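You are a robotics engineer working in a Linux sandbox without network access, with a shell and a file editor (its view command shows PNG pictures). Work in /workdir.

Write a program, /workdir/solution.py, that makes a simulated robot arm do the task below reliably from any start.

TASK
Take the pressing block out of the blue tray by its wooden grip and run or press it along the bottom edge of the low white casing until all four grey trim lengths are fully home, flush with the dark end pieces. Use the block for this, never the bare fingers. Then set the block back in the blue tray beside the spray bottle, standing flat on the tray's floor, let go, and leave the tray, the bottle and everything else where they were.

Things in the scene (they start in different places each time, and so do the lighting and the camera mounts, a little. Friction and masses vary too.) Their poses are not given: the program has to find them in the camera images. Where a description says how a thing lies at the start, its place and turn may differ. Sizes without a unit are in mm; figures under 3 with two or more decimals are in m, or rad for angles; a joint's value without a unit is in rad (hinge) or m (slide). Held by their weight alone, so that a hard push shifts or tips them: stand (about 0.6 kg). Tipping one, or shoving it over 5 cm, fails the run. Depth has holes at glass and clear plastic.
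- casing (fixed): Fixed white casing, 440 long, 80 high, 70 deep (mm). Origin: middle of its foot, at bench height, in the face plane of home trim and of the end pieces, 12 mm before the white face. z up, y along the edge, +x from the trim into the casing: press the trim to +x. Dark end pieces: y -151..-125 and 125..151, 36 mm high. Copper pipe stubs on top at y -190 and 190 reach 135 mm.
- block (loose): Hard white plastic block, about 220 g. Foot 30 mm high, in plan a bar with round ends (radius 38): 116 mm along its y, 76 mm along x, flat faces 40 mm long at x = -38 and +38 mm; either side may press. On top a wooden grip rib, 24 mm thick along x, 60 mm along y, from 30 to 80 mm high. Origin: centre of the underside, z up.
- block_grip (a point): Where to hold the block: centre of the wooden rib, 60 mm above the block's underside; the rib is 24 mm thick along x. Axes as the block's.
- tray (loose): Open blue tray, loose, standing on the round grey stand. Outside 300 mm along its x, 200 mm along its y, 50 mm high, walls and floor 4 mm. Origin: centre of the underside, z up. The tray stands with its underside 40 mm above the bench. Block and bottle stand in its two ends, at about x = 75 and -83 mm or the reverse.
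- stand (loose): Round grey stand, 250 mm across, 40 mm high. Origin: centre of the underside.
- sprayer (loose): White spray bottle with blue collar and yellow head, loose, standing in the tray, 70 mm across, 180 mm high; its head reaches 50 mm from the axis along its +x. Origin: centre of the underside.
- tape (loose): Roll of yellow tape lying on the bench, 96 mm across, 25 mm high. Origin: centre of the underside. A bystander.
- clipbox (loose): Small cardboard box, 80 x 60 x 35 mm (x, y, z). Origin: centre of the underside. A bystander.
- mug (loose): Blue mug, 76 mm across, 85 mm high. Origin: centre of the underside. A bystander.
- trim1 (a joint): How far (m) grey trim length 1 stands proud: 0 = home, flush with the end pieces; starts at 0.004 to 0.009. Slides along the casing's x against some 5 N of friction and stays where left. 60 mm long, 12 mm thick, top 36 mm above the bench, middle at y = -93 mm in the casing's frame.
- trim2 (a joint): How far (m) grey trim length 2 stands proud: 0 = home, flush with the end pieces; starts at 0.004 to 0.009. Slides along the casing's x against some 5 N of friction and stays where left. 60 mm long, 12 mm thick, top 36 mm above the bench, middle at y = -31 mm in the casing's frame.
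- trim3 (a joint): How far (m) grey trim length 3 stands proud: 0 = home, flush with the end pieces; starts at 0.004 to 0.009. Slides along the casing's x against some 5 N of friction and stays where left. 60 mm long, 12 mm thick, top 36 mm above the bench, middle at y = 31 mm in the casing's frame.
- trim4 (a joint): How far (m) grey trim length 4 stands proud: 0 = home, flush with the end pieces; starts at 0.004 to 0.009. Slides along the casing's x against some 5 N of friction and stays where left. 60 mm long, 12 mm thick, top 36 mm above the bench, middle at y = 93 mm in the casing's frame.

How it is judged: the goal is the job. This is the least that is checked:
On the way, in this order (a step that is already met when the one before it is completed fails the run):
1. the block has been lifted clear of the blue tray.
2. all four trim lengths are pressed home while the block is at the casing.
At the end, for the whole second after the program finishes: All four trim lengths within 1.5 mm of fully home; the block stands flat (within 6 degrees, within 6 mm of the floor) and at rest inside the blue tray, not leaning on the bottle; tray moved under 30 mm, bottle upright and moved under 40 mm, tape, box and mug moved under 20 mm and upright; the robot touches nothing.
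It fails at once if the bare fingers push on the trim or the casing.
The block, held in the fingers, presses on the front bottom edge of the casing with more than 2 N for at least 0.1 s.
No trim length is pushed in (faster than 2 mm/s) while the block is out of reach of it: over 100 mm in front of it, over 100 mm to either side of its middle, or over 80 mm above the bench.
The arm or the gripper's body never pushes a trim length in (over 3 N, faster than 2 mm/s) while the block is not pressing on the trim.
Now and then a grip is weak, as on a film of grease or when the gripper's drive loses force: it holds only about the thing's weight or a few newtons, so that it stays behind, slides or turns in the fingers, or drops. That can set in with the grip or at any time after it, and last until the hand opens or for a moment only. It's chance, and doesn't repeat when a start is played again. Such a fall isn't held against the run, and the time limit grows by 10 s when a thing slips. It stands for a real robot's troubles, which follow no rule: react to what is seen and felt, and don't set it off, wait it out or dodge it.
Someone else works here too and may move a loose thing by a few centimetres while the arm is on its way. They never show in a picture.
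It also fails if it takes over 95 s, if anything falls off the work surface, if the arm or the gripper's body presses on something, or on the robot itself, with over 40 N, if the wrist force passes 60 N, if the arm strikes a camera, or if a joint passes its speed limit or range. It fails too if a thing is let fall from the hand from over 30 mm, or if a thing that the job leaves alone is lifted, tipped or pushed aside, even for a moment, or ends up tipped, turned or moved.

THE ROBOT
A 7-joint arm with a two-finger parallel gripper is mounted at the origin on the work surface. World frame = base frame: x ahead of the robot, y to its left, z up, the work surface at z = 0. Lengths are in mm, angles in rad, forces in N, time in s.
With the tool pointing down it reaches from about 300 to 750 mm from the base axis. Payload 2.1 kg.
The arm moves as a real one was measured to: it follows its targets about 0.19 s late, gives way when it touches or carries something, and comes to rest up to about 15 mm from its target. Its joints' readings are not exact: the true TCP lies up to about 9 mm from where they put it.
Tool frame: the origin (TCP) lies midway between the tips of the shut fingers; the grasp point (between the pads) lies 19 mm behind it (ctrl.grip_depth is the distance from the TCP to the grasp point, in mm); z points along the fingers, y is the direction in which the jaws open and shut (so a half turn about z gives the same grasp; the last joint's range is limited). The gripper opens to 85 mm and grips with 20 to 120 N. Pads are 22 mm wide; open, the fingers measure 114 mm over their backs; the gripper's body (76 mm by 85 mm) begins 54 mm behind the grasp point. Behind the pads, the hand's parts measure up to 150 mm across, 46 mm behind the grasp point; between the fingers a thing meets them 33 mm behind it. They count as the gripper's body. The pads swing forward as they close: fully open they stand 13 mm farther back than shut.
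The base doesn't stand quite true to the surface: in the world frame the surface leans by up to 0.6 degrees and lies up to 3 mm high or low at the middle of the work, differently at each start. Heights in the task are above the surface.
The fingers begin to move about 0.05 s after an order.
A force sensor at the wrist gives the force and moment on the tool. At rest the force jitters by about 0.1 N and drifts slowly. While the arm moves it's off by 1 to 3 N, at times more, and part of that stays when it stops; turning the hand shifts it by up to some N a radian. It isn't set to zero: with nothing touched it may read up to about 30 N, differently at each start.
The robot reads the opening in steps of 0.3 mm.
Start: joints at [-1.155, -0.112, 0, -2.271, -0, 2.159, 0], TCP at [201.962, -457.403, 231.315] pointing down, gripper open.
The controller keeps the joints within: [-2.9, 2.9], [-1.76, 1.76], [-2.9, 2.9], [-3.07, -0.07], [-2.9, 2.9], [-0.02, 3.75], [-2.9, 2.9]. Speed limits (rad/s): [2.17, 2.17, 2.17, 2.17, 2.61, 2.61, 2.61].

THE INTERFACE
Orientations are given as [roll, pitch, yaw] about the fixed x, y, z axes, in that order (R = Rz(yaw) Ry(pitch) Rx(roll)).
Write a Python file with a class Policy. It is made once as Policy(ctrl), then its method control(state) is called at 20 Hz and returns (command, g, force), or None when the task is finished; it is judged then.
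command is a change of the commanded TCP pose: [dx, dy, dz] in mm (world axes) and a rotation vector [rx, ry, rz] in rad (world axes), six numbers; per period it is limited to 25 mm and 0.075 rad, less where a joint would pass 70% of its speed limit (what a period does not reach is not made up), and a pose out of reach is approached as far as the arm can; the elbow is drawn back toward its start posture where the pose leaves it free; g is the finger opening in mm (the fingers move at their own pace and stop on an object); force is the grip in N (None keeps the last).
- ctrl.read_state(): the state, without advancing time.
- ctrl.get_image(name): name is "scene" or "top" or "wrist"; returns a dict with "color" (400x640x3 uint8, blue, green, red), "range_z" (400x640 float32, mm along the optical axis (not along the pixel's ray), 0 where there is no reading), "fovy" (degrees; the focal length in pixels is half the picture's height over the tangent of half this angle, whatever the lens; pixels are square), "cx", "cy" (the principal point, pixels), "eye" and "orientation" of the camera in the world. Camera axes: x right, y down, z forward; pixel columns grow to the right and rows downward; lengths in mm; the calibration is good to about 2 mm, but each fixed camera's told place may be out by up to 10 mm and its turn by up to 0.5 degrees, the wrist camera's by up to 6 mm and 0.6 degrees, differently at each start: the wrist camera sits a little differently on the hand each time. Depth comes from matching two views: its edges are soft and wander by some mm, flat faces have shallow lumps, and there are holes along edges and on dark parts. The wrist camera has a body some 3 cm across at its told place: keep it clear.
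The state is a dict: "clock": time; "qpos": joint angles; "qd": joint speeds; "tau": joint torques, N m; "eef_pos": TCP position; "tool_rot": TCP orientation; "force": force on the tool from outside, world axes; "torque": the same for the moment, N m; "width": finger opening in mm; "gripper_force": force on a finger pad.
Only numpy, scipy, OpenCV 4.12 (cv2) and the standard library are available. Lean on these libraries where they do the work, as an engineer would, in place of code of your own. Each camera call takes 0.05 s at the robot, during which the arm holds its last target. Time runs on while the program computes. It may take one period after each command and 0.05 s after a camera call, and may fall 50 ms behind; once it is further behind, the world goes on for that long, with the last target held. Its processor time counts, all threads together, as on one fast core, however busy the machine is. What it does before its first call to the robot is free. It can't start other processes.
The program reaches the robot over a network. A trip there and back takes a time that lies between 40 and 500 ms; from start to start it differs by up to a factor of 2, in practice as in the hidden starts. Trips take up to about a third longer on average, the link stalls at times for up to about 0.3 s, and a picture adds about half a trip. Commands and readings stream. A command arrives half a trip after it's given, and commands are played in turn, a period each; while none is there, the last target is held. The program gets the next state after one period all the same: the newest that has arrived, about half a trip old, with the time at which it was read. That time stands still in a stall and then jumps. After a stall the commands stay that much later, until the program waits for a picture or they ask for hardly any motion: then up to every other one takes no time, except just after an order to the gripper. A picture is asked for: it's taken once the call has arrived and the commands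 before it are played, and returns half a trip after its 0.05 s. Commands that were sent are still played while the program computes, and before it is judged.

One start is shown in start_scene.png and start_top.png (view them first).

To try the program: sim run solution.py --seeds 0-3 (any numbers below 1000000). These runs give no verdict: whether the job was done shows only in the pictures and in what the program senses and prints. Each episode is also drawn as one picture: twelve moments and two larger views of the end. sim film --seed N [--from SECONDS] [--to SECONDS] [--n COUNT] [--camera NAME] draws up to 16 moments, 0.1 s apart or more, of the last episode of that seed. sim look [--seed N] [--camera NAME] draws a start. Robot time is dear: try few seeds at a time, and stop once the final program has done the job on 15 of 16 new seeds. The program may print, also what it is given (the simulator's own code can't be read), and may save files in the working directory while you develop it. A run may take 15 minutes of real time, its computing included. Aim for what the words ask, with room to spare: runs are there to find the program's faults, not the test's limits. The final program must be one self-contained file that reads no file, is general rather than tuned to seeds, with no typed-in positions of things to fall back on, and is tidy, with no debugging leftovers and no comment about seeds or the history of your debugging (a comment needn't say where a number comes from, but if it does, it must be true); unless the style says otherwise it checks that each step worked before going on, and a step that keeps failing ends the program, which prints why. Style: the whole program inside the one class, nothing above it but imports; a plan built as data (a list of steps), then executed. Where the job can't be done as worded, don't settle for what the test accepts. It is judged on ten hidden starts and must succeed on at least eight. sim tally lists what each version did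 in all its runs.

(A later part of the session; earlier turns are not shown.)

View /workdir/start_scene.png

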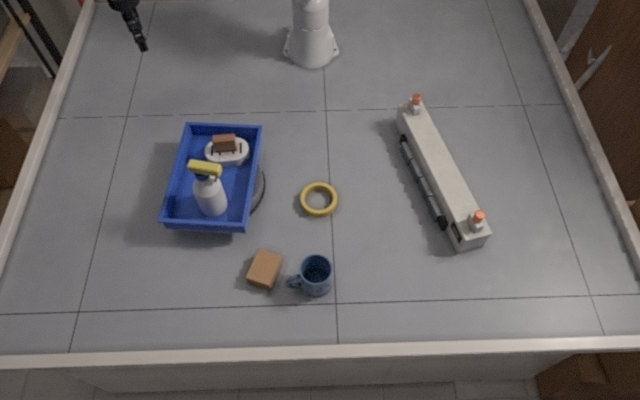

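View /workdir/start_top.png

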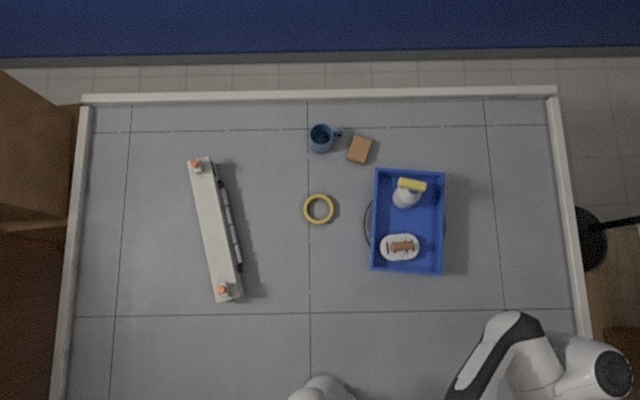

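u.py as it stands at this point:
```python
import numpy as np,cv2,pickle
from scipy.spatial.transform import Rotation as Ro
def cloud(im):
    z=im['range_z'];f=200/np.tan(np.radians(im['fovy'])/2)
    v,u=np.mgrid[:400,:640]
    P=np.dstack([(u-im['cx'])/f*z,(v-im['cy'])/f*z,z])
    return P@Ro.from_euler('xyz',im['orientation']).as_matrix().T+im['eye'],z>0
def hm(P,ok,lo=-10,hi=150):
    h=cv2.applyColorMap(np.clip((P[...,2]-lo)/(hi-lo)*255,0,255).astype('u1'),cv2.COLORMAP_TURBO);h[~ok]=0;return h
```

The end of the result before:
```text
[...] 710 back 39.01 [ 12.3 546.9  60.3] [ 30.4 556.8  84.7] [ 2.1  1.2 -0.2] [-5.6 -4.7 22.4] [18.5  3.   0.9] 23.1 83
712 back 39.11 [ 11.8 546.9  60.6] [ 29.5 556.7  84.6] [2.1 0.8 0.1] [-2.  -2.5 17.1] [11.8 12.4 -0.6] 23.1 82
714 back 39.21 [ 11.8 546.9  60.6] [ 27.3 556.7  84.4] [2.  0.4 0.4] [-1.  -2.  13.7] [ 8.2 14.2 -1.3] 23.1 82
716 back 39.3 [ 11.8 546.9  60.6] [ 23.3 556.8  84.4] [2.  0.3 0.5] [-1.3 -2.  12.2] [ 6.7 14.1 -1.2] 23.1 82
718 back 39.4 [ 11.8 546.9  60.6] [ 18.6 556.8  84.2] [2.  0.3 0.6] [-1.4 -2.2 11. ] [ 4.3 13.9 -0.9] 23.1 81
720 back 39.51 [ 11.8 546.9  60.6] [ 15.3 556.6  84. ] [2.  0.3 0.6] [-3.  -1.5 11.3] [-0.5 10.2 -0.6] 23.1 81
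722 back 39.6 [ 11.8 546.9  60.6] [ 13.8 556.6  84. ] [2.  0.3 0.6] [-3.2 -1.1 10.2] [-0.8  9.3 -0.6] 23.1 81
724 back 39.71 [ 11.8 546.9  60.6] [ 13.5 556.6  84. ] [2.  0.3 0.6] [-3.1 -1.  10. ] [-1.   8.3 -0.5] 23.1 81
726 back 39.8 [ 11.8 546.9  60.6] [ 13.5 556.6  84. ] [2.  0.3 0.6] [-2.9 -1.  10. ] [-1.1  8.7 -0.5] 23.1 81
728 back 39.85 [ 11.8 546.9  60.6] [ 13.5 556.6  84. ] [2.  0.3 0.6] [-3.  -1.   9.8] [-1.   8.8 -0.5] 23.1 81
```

```bash
cd /workdir; rm pics/look*; for s in $(seq 10 69); do f=$(sim look --seed $s --camera top | awk '{print $2}'); mv $f d/top$s.png; done
cat > t4.py <<'E'
from u import *
import glob
out=[]
for s in range(10,70):
    c=cv2.imread(f'd/top{s}.png');h=cv2.cvtColor(cv2.blur(c,(3,3)),cv2.COLOR_BGR2HSV)
    m=((h[...,0]<14)&(h[...,1]>110)&(h[...,2]>90));m[:,:130]=0;m[:,335:]=0;m[:100]=0
    n,l,a,ce=cv2.connectedComponentsWithStats(m.astype('u1'));ce=[ce[i] for i in range(1,n) if 12<a[i,4]<130]
    y=((h[...,0]>15)&(h[...,0]<35)&(h[...,1]>90));y[:,:200]=0;y[:,370:]=0;y[:140]=0;y[330:]=0
    n,l,a,cy=cv2.connectedComponentsWithStats(y.astype('u1'));t=cy[1+a[1:,4].argmax()]
    pr=[(p,q) for p in ce for q in ce if p[1]<q[1] and 110<np.linalg.norm(p-q)<145]
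    if pr:
        p,q=pr[0];d=(q-p)/np.linalg.norm(q-p);out.append((round(abs((t-p)@[d[1],-d[0]])),s))
out.sort();print(out)
I=[cv2.resize(cv2.imread(f'd/top{s}.png')[100:340,150:470],None,fx=1.5,fy=1.5) for _,s in out[:8]]
cv2.imwrite('m.png',np.vstack([np.hstack(I[:4]),np.hstack(I[4:])]))
L,I=pickle.load(open('d/probe.pkl','rb'))
W=[i for i in I if i[0]=='wrist']
ca=.5046;ey=np.array([np.cos(ca),np.sin(ca),0]);ex=np.array([-ey[1],ey[0],0]);B=np.array([ex,ey,[0,0,1]])
o=[]
for k in (5,8,9):
    im=W[k][2];P,ok=cloud(im);Q=P[ok]@B.T;C=im['color'][ok]
    a=np.zeros((1000,600,3),'u1');a[:]=(60,0,60);od=np.argsort(Q[:,2]);u=((Q[od,0]+50)*3).astype(int);v=((Q[od,1]-380)*3).astype(int);m=(u>=0)&(u<599)&(v>=0)&(v<699)
    for du in(0,1):
      for dv in (0,1):a[v[m]+dv,u[m]+du]=C[od][m]
    v=(990-Q[od,2]*3).astype(int);m=(u>=0)&(u<600)&(v>700)&(v<1000)&(Q[od,1]<520);a[v[m],u[m]]=255
    o.append(a)
cv2.imwrite('m2.png',np.hstack(o))
E
python3 t4.py
```

View /workdir/m.png

View /workdir/m2.png

```text
Traceback (most recent call last):
  File "/workdir/t4.py", line 9, in <module>
    n,l,a,cy=cv2.connectedComponentsWithStats(y.astype('u1'));t=cy[1+a[1:,4].argmax()]
                                                                     ~~~~~~~~~~~~~~^^
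ValueError: attempt to get argmax of an empty sequence
```

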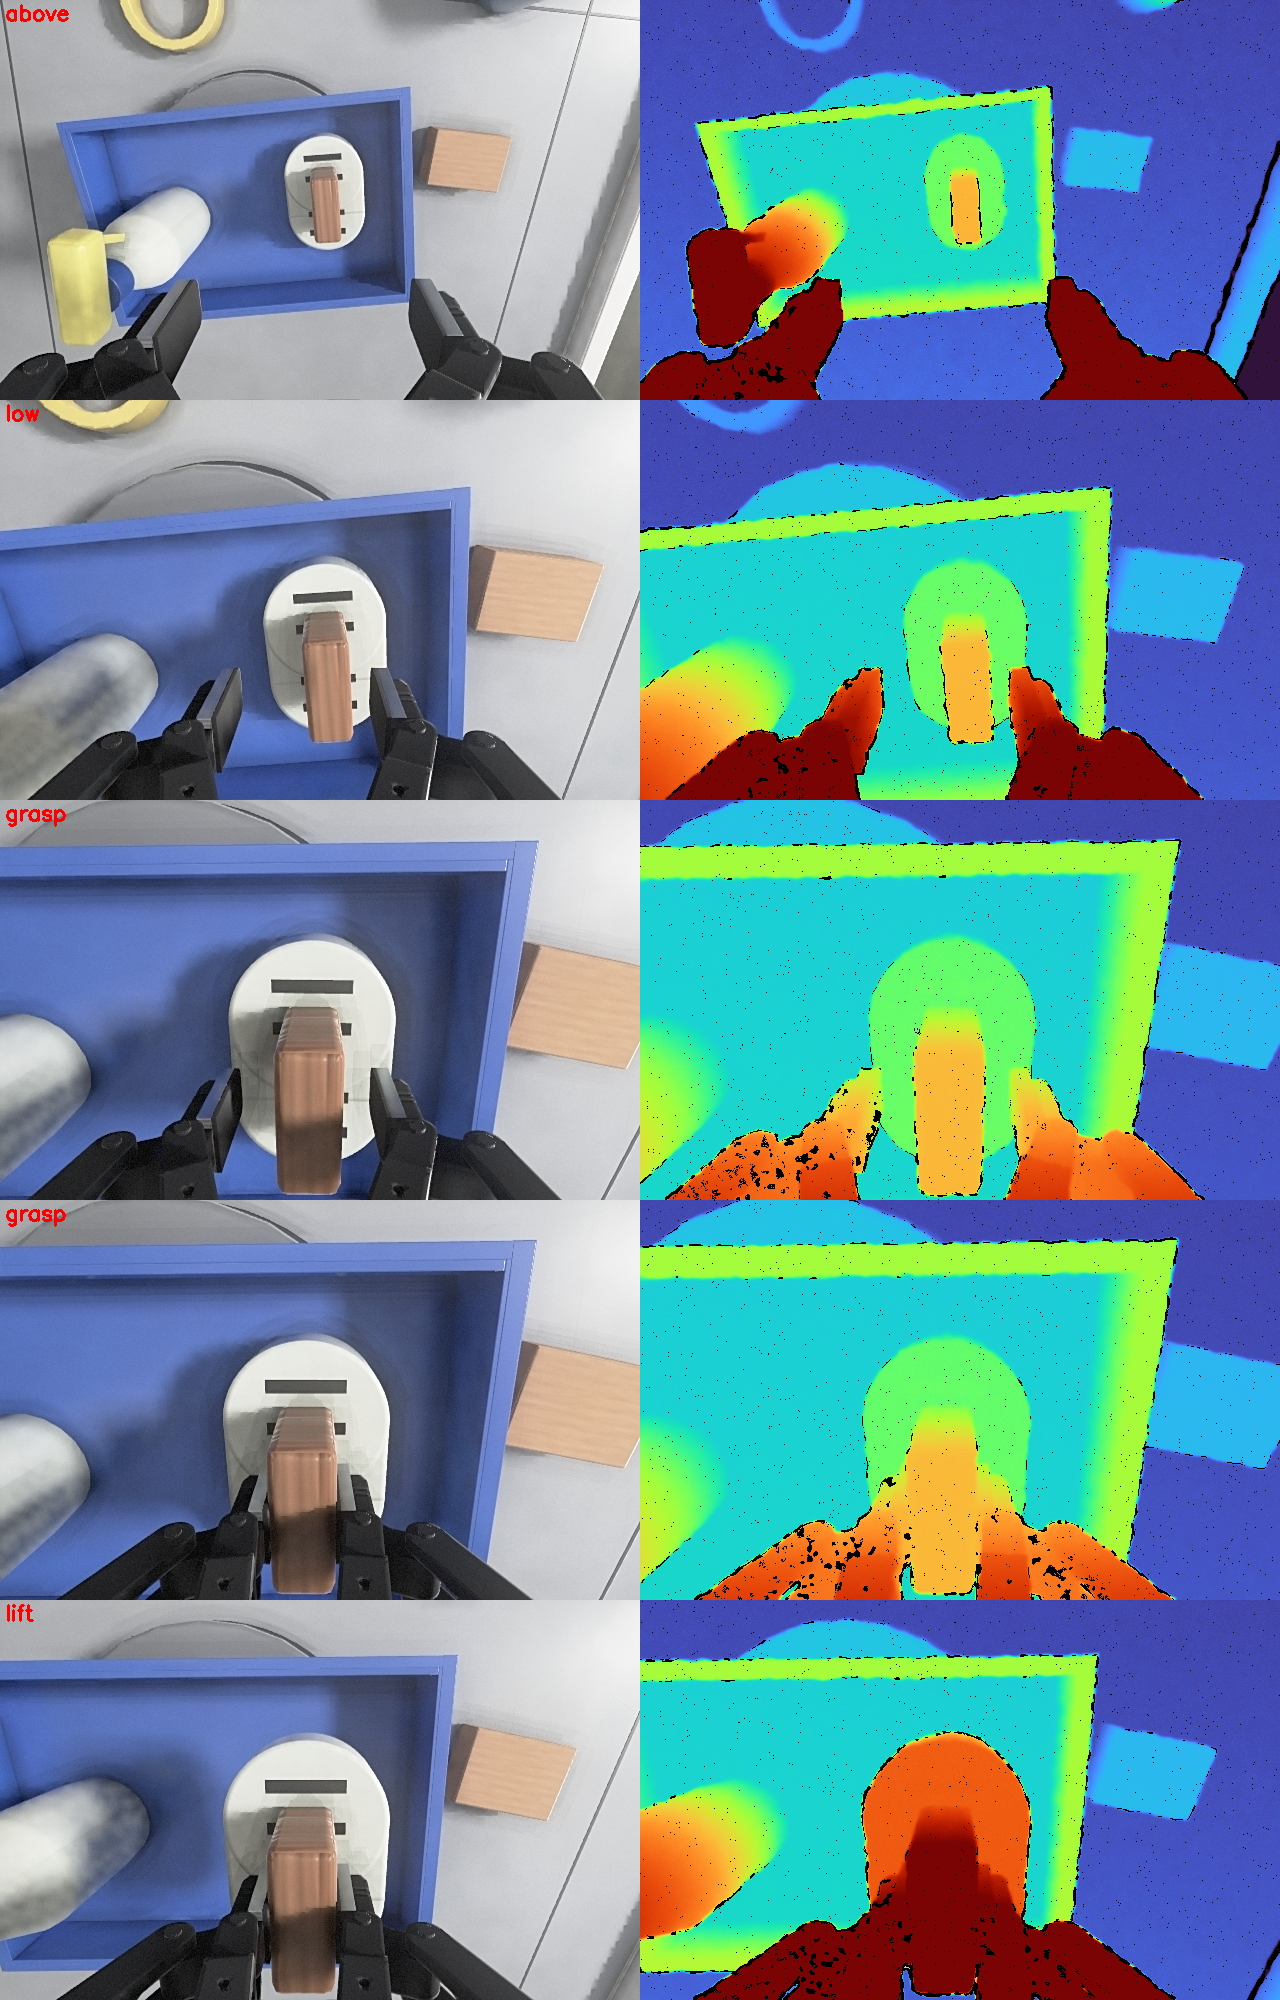

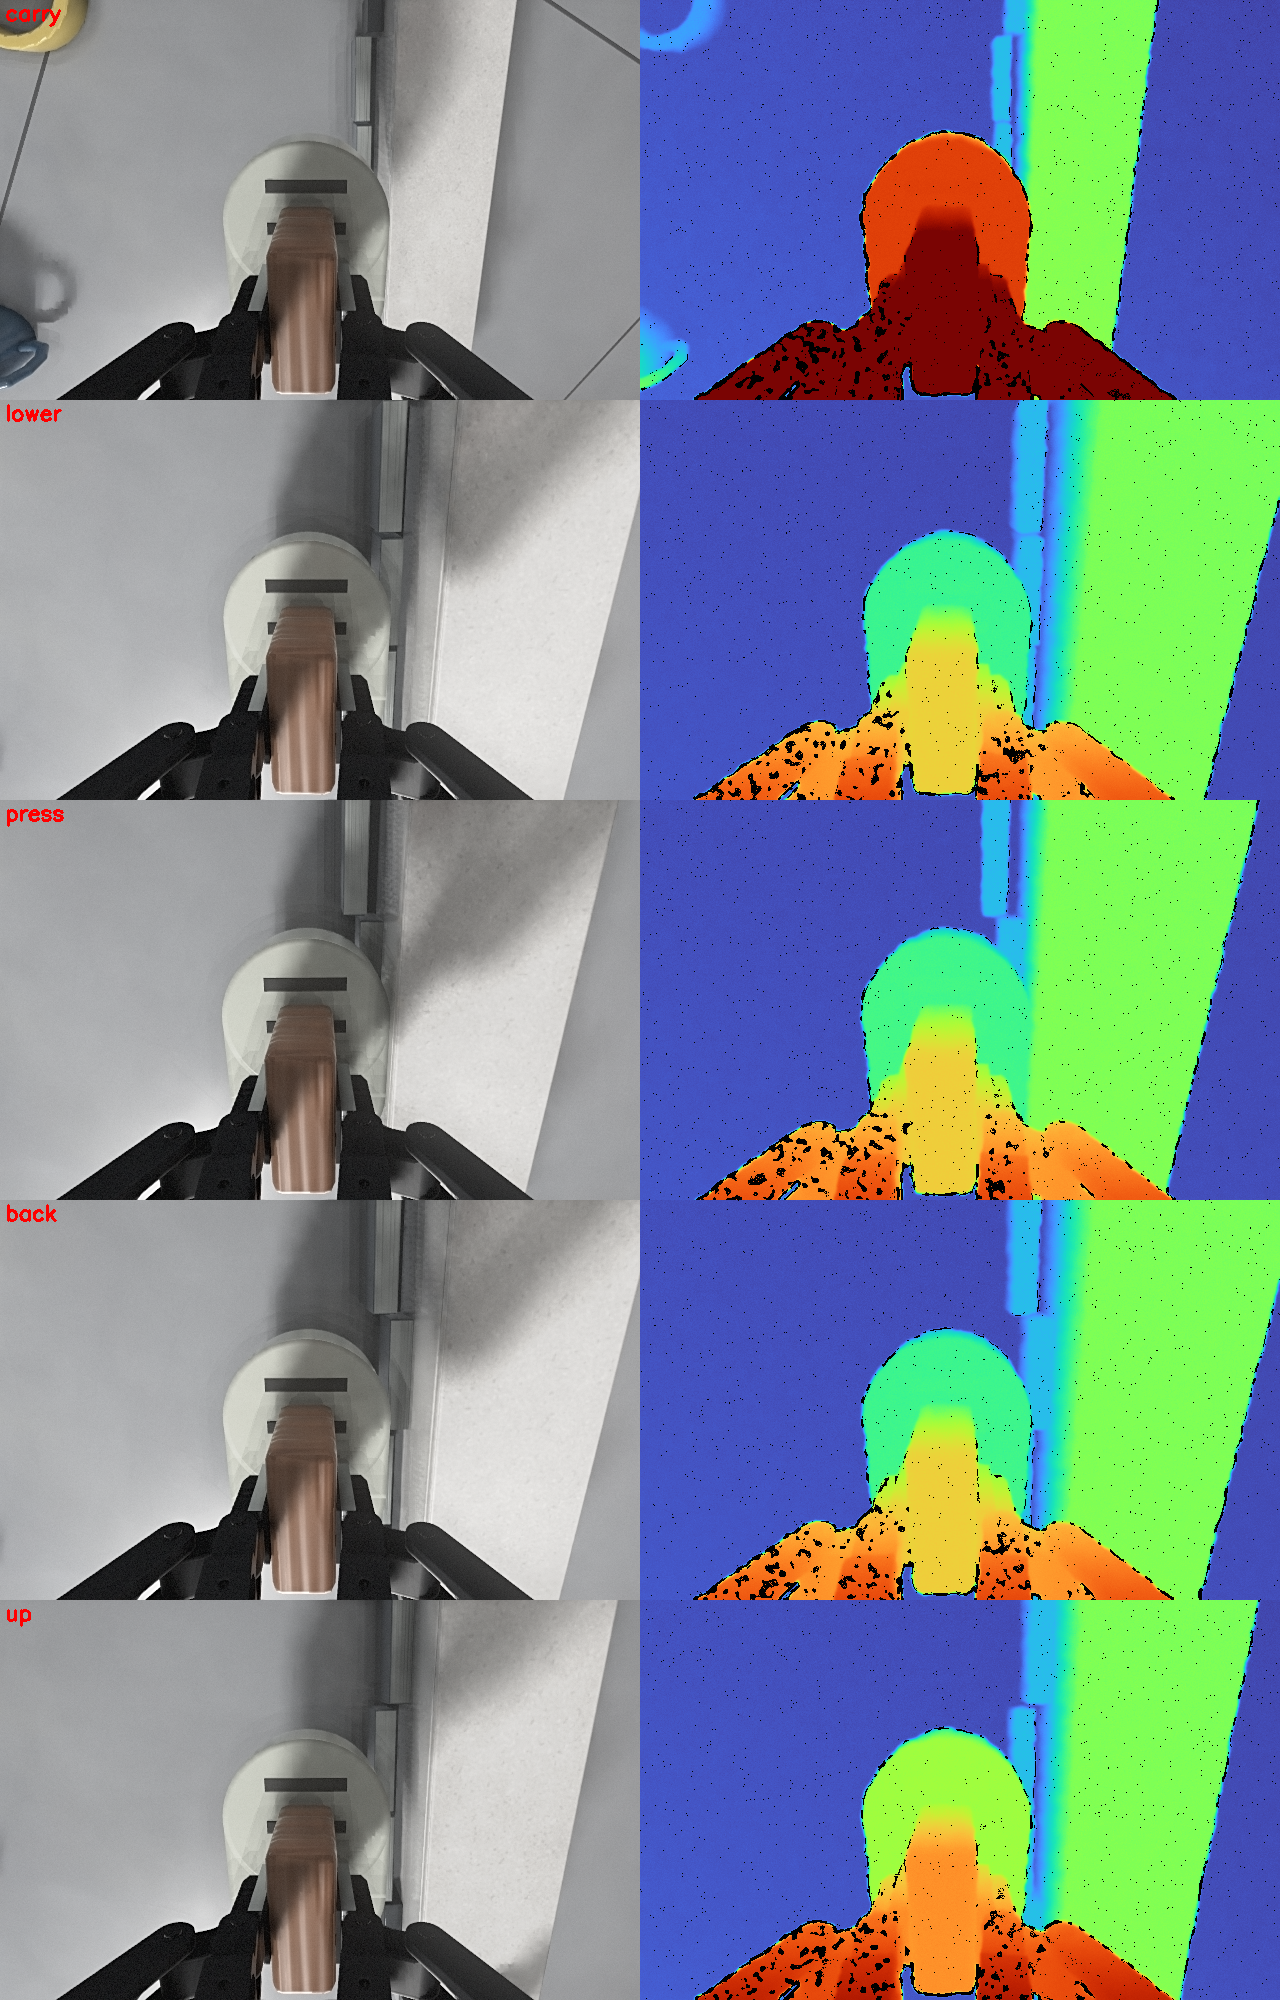

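```bash
cd /workdir; python3 - <<'E'
s=open('t4.py').read()
a=s.index('out=[]');b=s.index('L,I=pickle')
s=s[:a]+'''I=[]
for s in range(10,70):
    c=cv2.imread(f'd/top{s}.png');c=cv2.resize(c[80:340,130:490],(240,173),interpolation=cv2.INTER_AREA);cv2.putText(c,str(s),(3,165),0,.5,(0,0,255),1);I.append(c)
I+=[I[0]*0]*4
cv2.imwrite('m.png',np.vstack([np.hstack(I[i:i+8]) for i in range(0,64,8)]))
'''+s[b:]
open('t4.py','w').write(s)
E
python3 t4.py
```

View /workdir/m.png

View /workdir/m2.png

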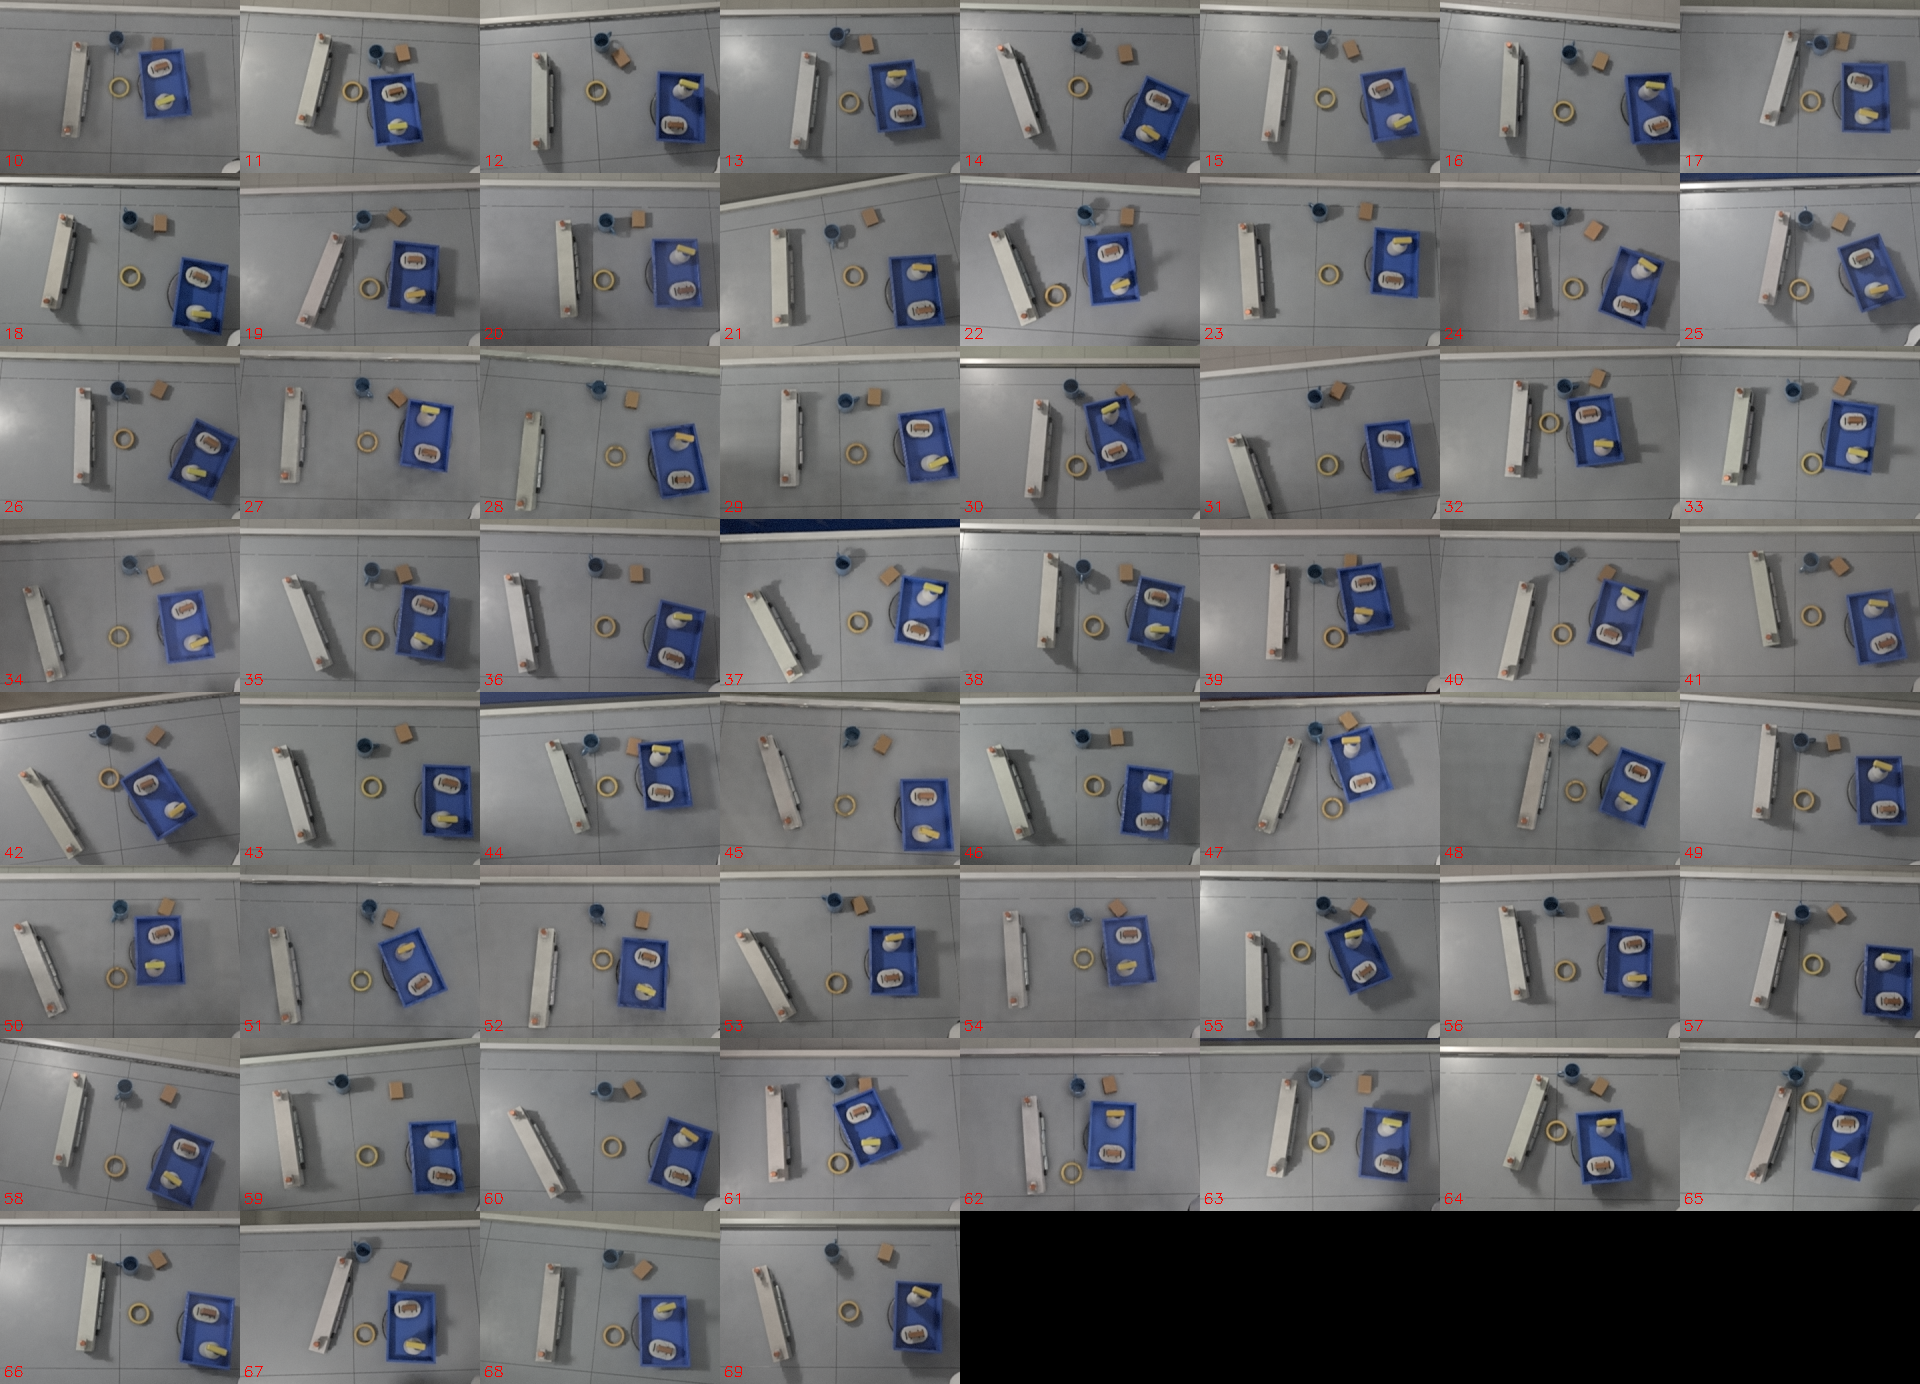

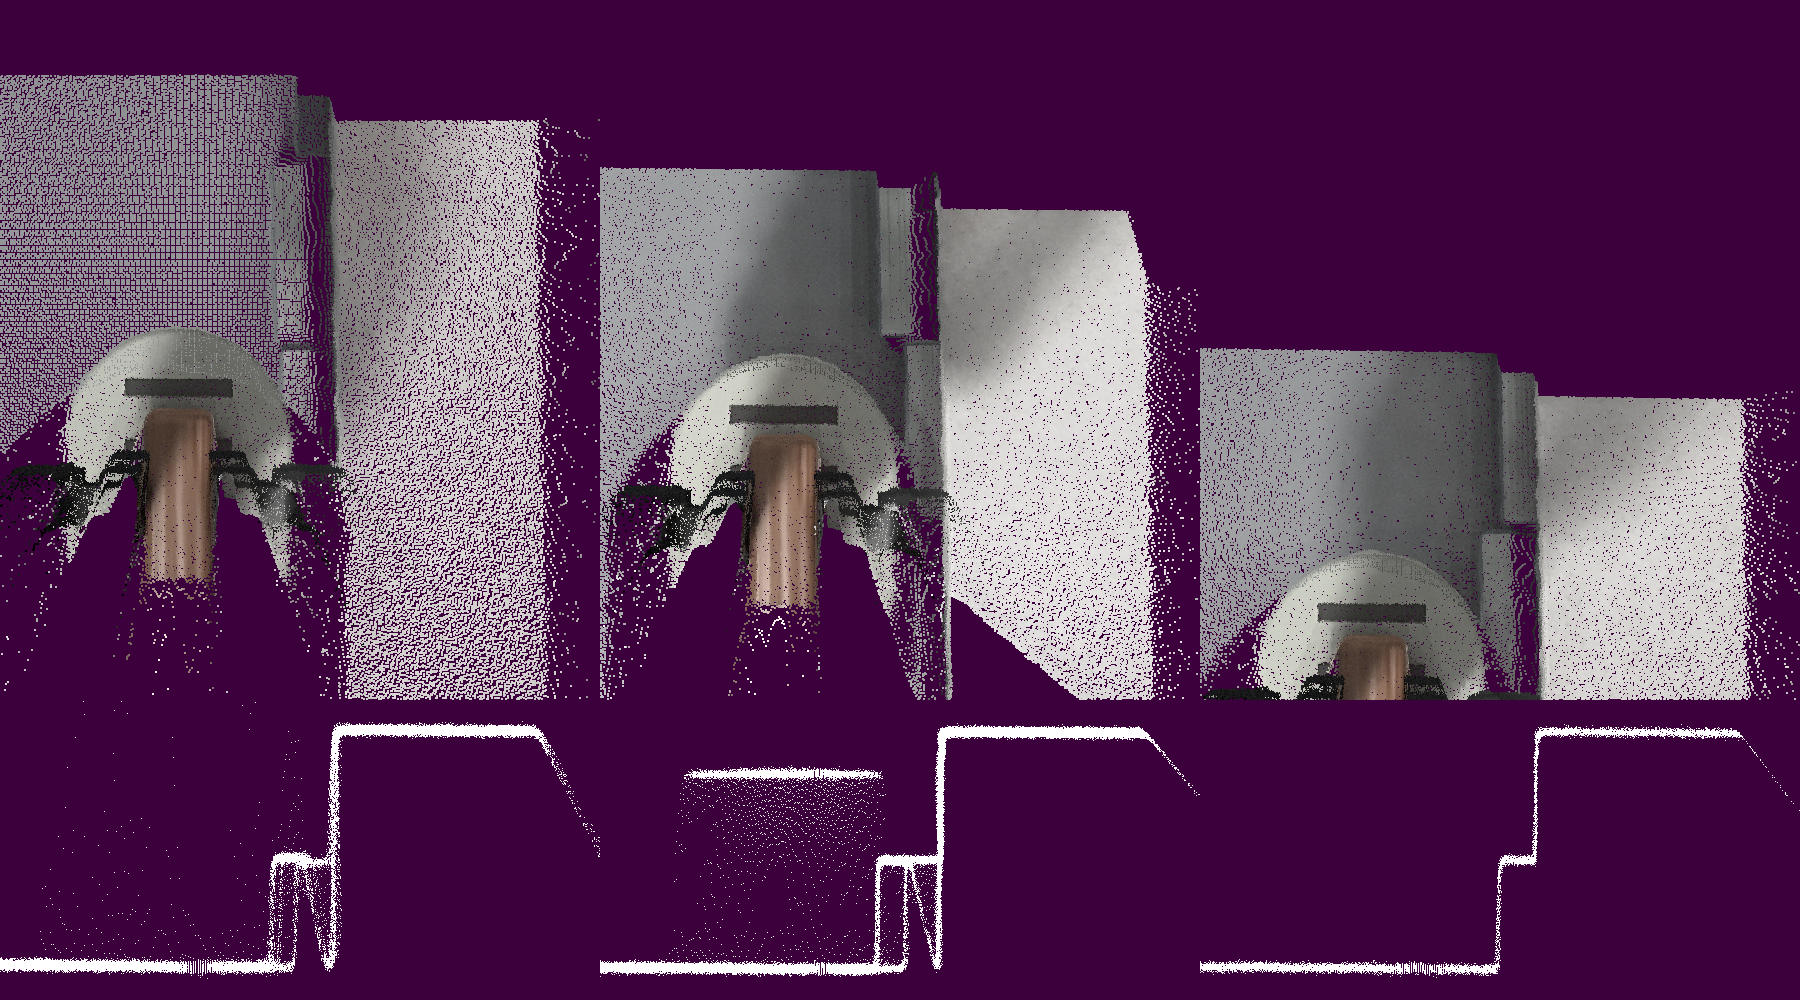

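```bash
cd /workdir; cat > t5.py <<'E'
from u import *
L,I=pickle.load(open('d/probe.pkl','rb'))
W=[i for i in I if i[0]=='wrist']
for k in (1,4):
    _,_,im,st=W[k];P,ok=cloud(im);R=Ro.from_euler('xyz',st['tool_rot']).as_matrix();T=(P-st['eef_pos'])@R
    m=ok&(im['color'].max(2)<75)&(abs(T[...,0])<25)
    q=T[m];print(st['width'],[(z,np.percentile(q[abs(q[:,2]+z)<2.5,1],[1,99]).round().tolist()) for z in range(10,80,5) if (abs(q[:,2]+z)<2.5).sum()>20])
for s in range(1,9):
  D=pickle.load(open(f'd/s{s}.pkl','rb'))
  for n in('top',):
    P,ok=cloud(D[n]);ws=ok&(P[...,0]>250)&(P[...,0]<850)&(abs(P[...,1])<500);h=P[...,2]-np.median(P[ws][:,2])
    H=cv2.cvtColor(D[n]['color'],cv2.COLOR_BGR2HSV)
    f=lambda m:np.percentile(H[m&ws],[10,50,90],axis=0).T.astype(int).tolist()
    print(s,'bench',f(abs(h)<4),'casing',f((abs(h-80)<4)&(P[...,1]>150)),'rib',f((abs(h-122)<6)&(P[...,1]<0)&(H[...,0]<40)&(H[...,1]>30)),'\n   floor',f((abs(h-44)<3)&(P[...,1]<-120)&(P[...,0]<650)),'tape',f((abs(h-20)<6)&(H[...,0]<40)&(P[...,0]<600)),'mug',f((h>50)&(P[...,0]>660)&(abs(P[...,1]-30)<110)))
for k in (0,2,5,6):
    _,_,im,st=W[k];H=cv2.cvtColor(im['color'],cv2.COLOR_BGR2HSV);print(H[[225,260,300,350,380],[325,305,305,305,305]].tolist(),H[160,310])
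E
python3 t5.py
```

```text
55.02 [(10, [-35.0, 60.0]), (15, [-58.0, 52.0]), (20, [-37.0, 61.0]), (25, [-49.0, 70.0]), (30, [-37.0, 75.0]), (35, [-51.0, 68.0]), (40, [-49.0, 75.0]), (45, [-50.0, 72.0]), (50, [-58.0, 65.0]), (55, [-55.0, 64.0]), (60, [-55.0, 62.0]), (65, [-57.0, 64.0]), (70, [-57.0, 64.0]), (75, [-58.0, 64.0])]
23.056000000000004 [(10, [-24.0, 68.0]), (15, [-42.0, 30.0]), (20, [-44.0, 29.0]), (25, [-53.0, 49.0]), (30, [-37.0, 58.0]), (35, [-26.0, 35.0]), (40, [-30.0, 41.0]), (45, [-42.0, 58.0]), (50, [-43.0, 51.0]), (55, [-42.0, 48.0]), (60, [-44.0, 50.0]), (65, [-47.0, 55.0]), (70, [-49.0, 55.0]), (75, [-51.0, 56.0])]
1 bench [[45, 60, 90], [2, 3, 6], [91, 132, 146]] casing [[20, 23, 23], [12, 13, 15], [161, 174, 179]] rib [[12, 12, 13], [90, 100, 106], [96, 129, 138]] 
   floor [[111, 112, 112], [131, 144, 155], [82, 118, 143]] tape [[23, 23, 30], [5, 55, 84], [76, 123, 170]] mug [[103, 104, 105], [45, 64, 151], [47, 83, 115]]
2 bench [[0, 105, 120], [0, 2, 7], [78, 117, 143]] casing [[15, 17, 19], [10, 11, 12], [148, 176, 182]] rib [[12, 13, 13], [94, 107, 118], [94, 113, 119]] 
   floor [[113, 113, 114], [127, 146, 162], [62, 85, 119]] tape [[0, 18, 30], [0, 6, 95], [62, 108, 144]] mug [[104, 105, 107], [47, 64, 135], [52, 94, 122]]
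3 bench [[60, 90, 100], [2, 3, 6], [88, 117, 149]] casing [[23, 23, 25], [17, 19, 21], [147, 168, 176]] rib [[12, 13, 14], [81, 95, 103], [87, 107, 116]] 
   floor [[112, 112, 113], [121, 135, 151], [71, 89, 121]] tape [[18, 19, 30], [5, 82, 99], [72, 134, 161]] mug [[105, 106, 106], [46, 70, 132], [54, 85, 105]]
4 bench [[0, 30, 105], [0, 2, 5], [84, 109, 142]] casing [[12, 13, 14], [17, 19, 21], [140, 168, 182]] rib [[11, 12, 12], [89, 103, 113], [109, 114, 119]] 
   floor [[112, 112, 113], [126, 136, 150], [75, 95, 124]] tape [[0, 15, 20], [4, 11, 92], [53, 100, 153]] mug [[104, 105, 106], [43, 77, 141], [44, 79, 101]]
5 bench [[75, 90, 100], [3, 4, 8], [78, 121, 143]] casing [[25, 27, 30], [12, 13, 14], [161, 170, 175]] rib [[12, 13, 13], [80, 104, 111], [88, 92, 97]] 
   floor [[112, 113, 113], [97, 149, 180], [55, 77, 114]] tape [[23, 23, 30], [8, 84, 92], [69, 145, 157]] mug [[26, 30, 105], [9, 16, 140], [56, 99, 174]]
6 bench [[0, 90, 110], [0, 2, 6], [98, 128, 141]] casing [[17, 19, 23], [10, 12, 13], [159, 179, 187]] rib [[12, 12, 12], [79, 94, 102], [122, 127, 133]] 
   floor [[113, 113, 114], [103, 122, 131], [84, 121, 133]] tape [[0, 19, 30], [2, 8, 79], [75, 113, 169]] mug [[105, 107, 113], [52, 78, 126], [77, 109, 126]]
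7 bench [[0, 116, 120], [0, 2, 8], [106, 114, 127]] casing [[20, 21, 23], [14, 15, 17], [141, 152, 156]] rib [[11, 11, 12], [77, 94, 102], [110, 119, 128]] 
   floor [[112, 113, 113], [134, 145, 157], [101, 119, 141]] tape [[15, 20, 30], [2, 79, 87], [89, 133, 160]] mug [[106, 106, 107], [46, 77, 126], [73, 88, 117]]
8 bench [[60, 90, 105], [2, 4, 6], [112, 123, 129]] casing [[25, 27, 27], [15, 17, 19], [151, 164, 168]] rib [[12, 13, 13], [77, 92, 98], [107, 122, 130]] 
   floor [[112, 113, 113], [123, 130, 140], [94, 115, 126]] tape [[21, 22, 30], [8, 81, 87], [100, 133, 163]] mug [[104, 105, 106], [46, 77, 127], [63, 80, 103]]
[[10, 90, 176], [112, 136, 193], [112, 157, 146], [102, 7, 181], [105, 6, 179]] [30  4 70]
[[11, 67, 137], [11, 98, 171], [11, 104, 159], [11, 85, 81], [11, 90, 96]] [ 39   8 234]
[[12, 86, 83], [11, 90, 85], [11, 77, 139], [10, 58, 168], [11, 48, 181]] [ 35  14 107]
[[11, 88, 99], [11, 84, 94], [10, 75, 156], [11, 56, 188], [10, 48, 203]] [ 26  15 116]
```

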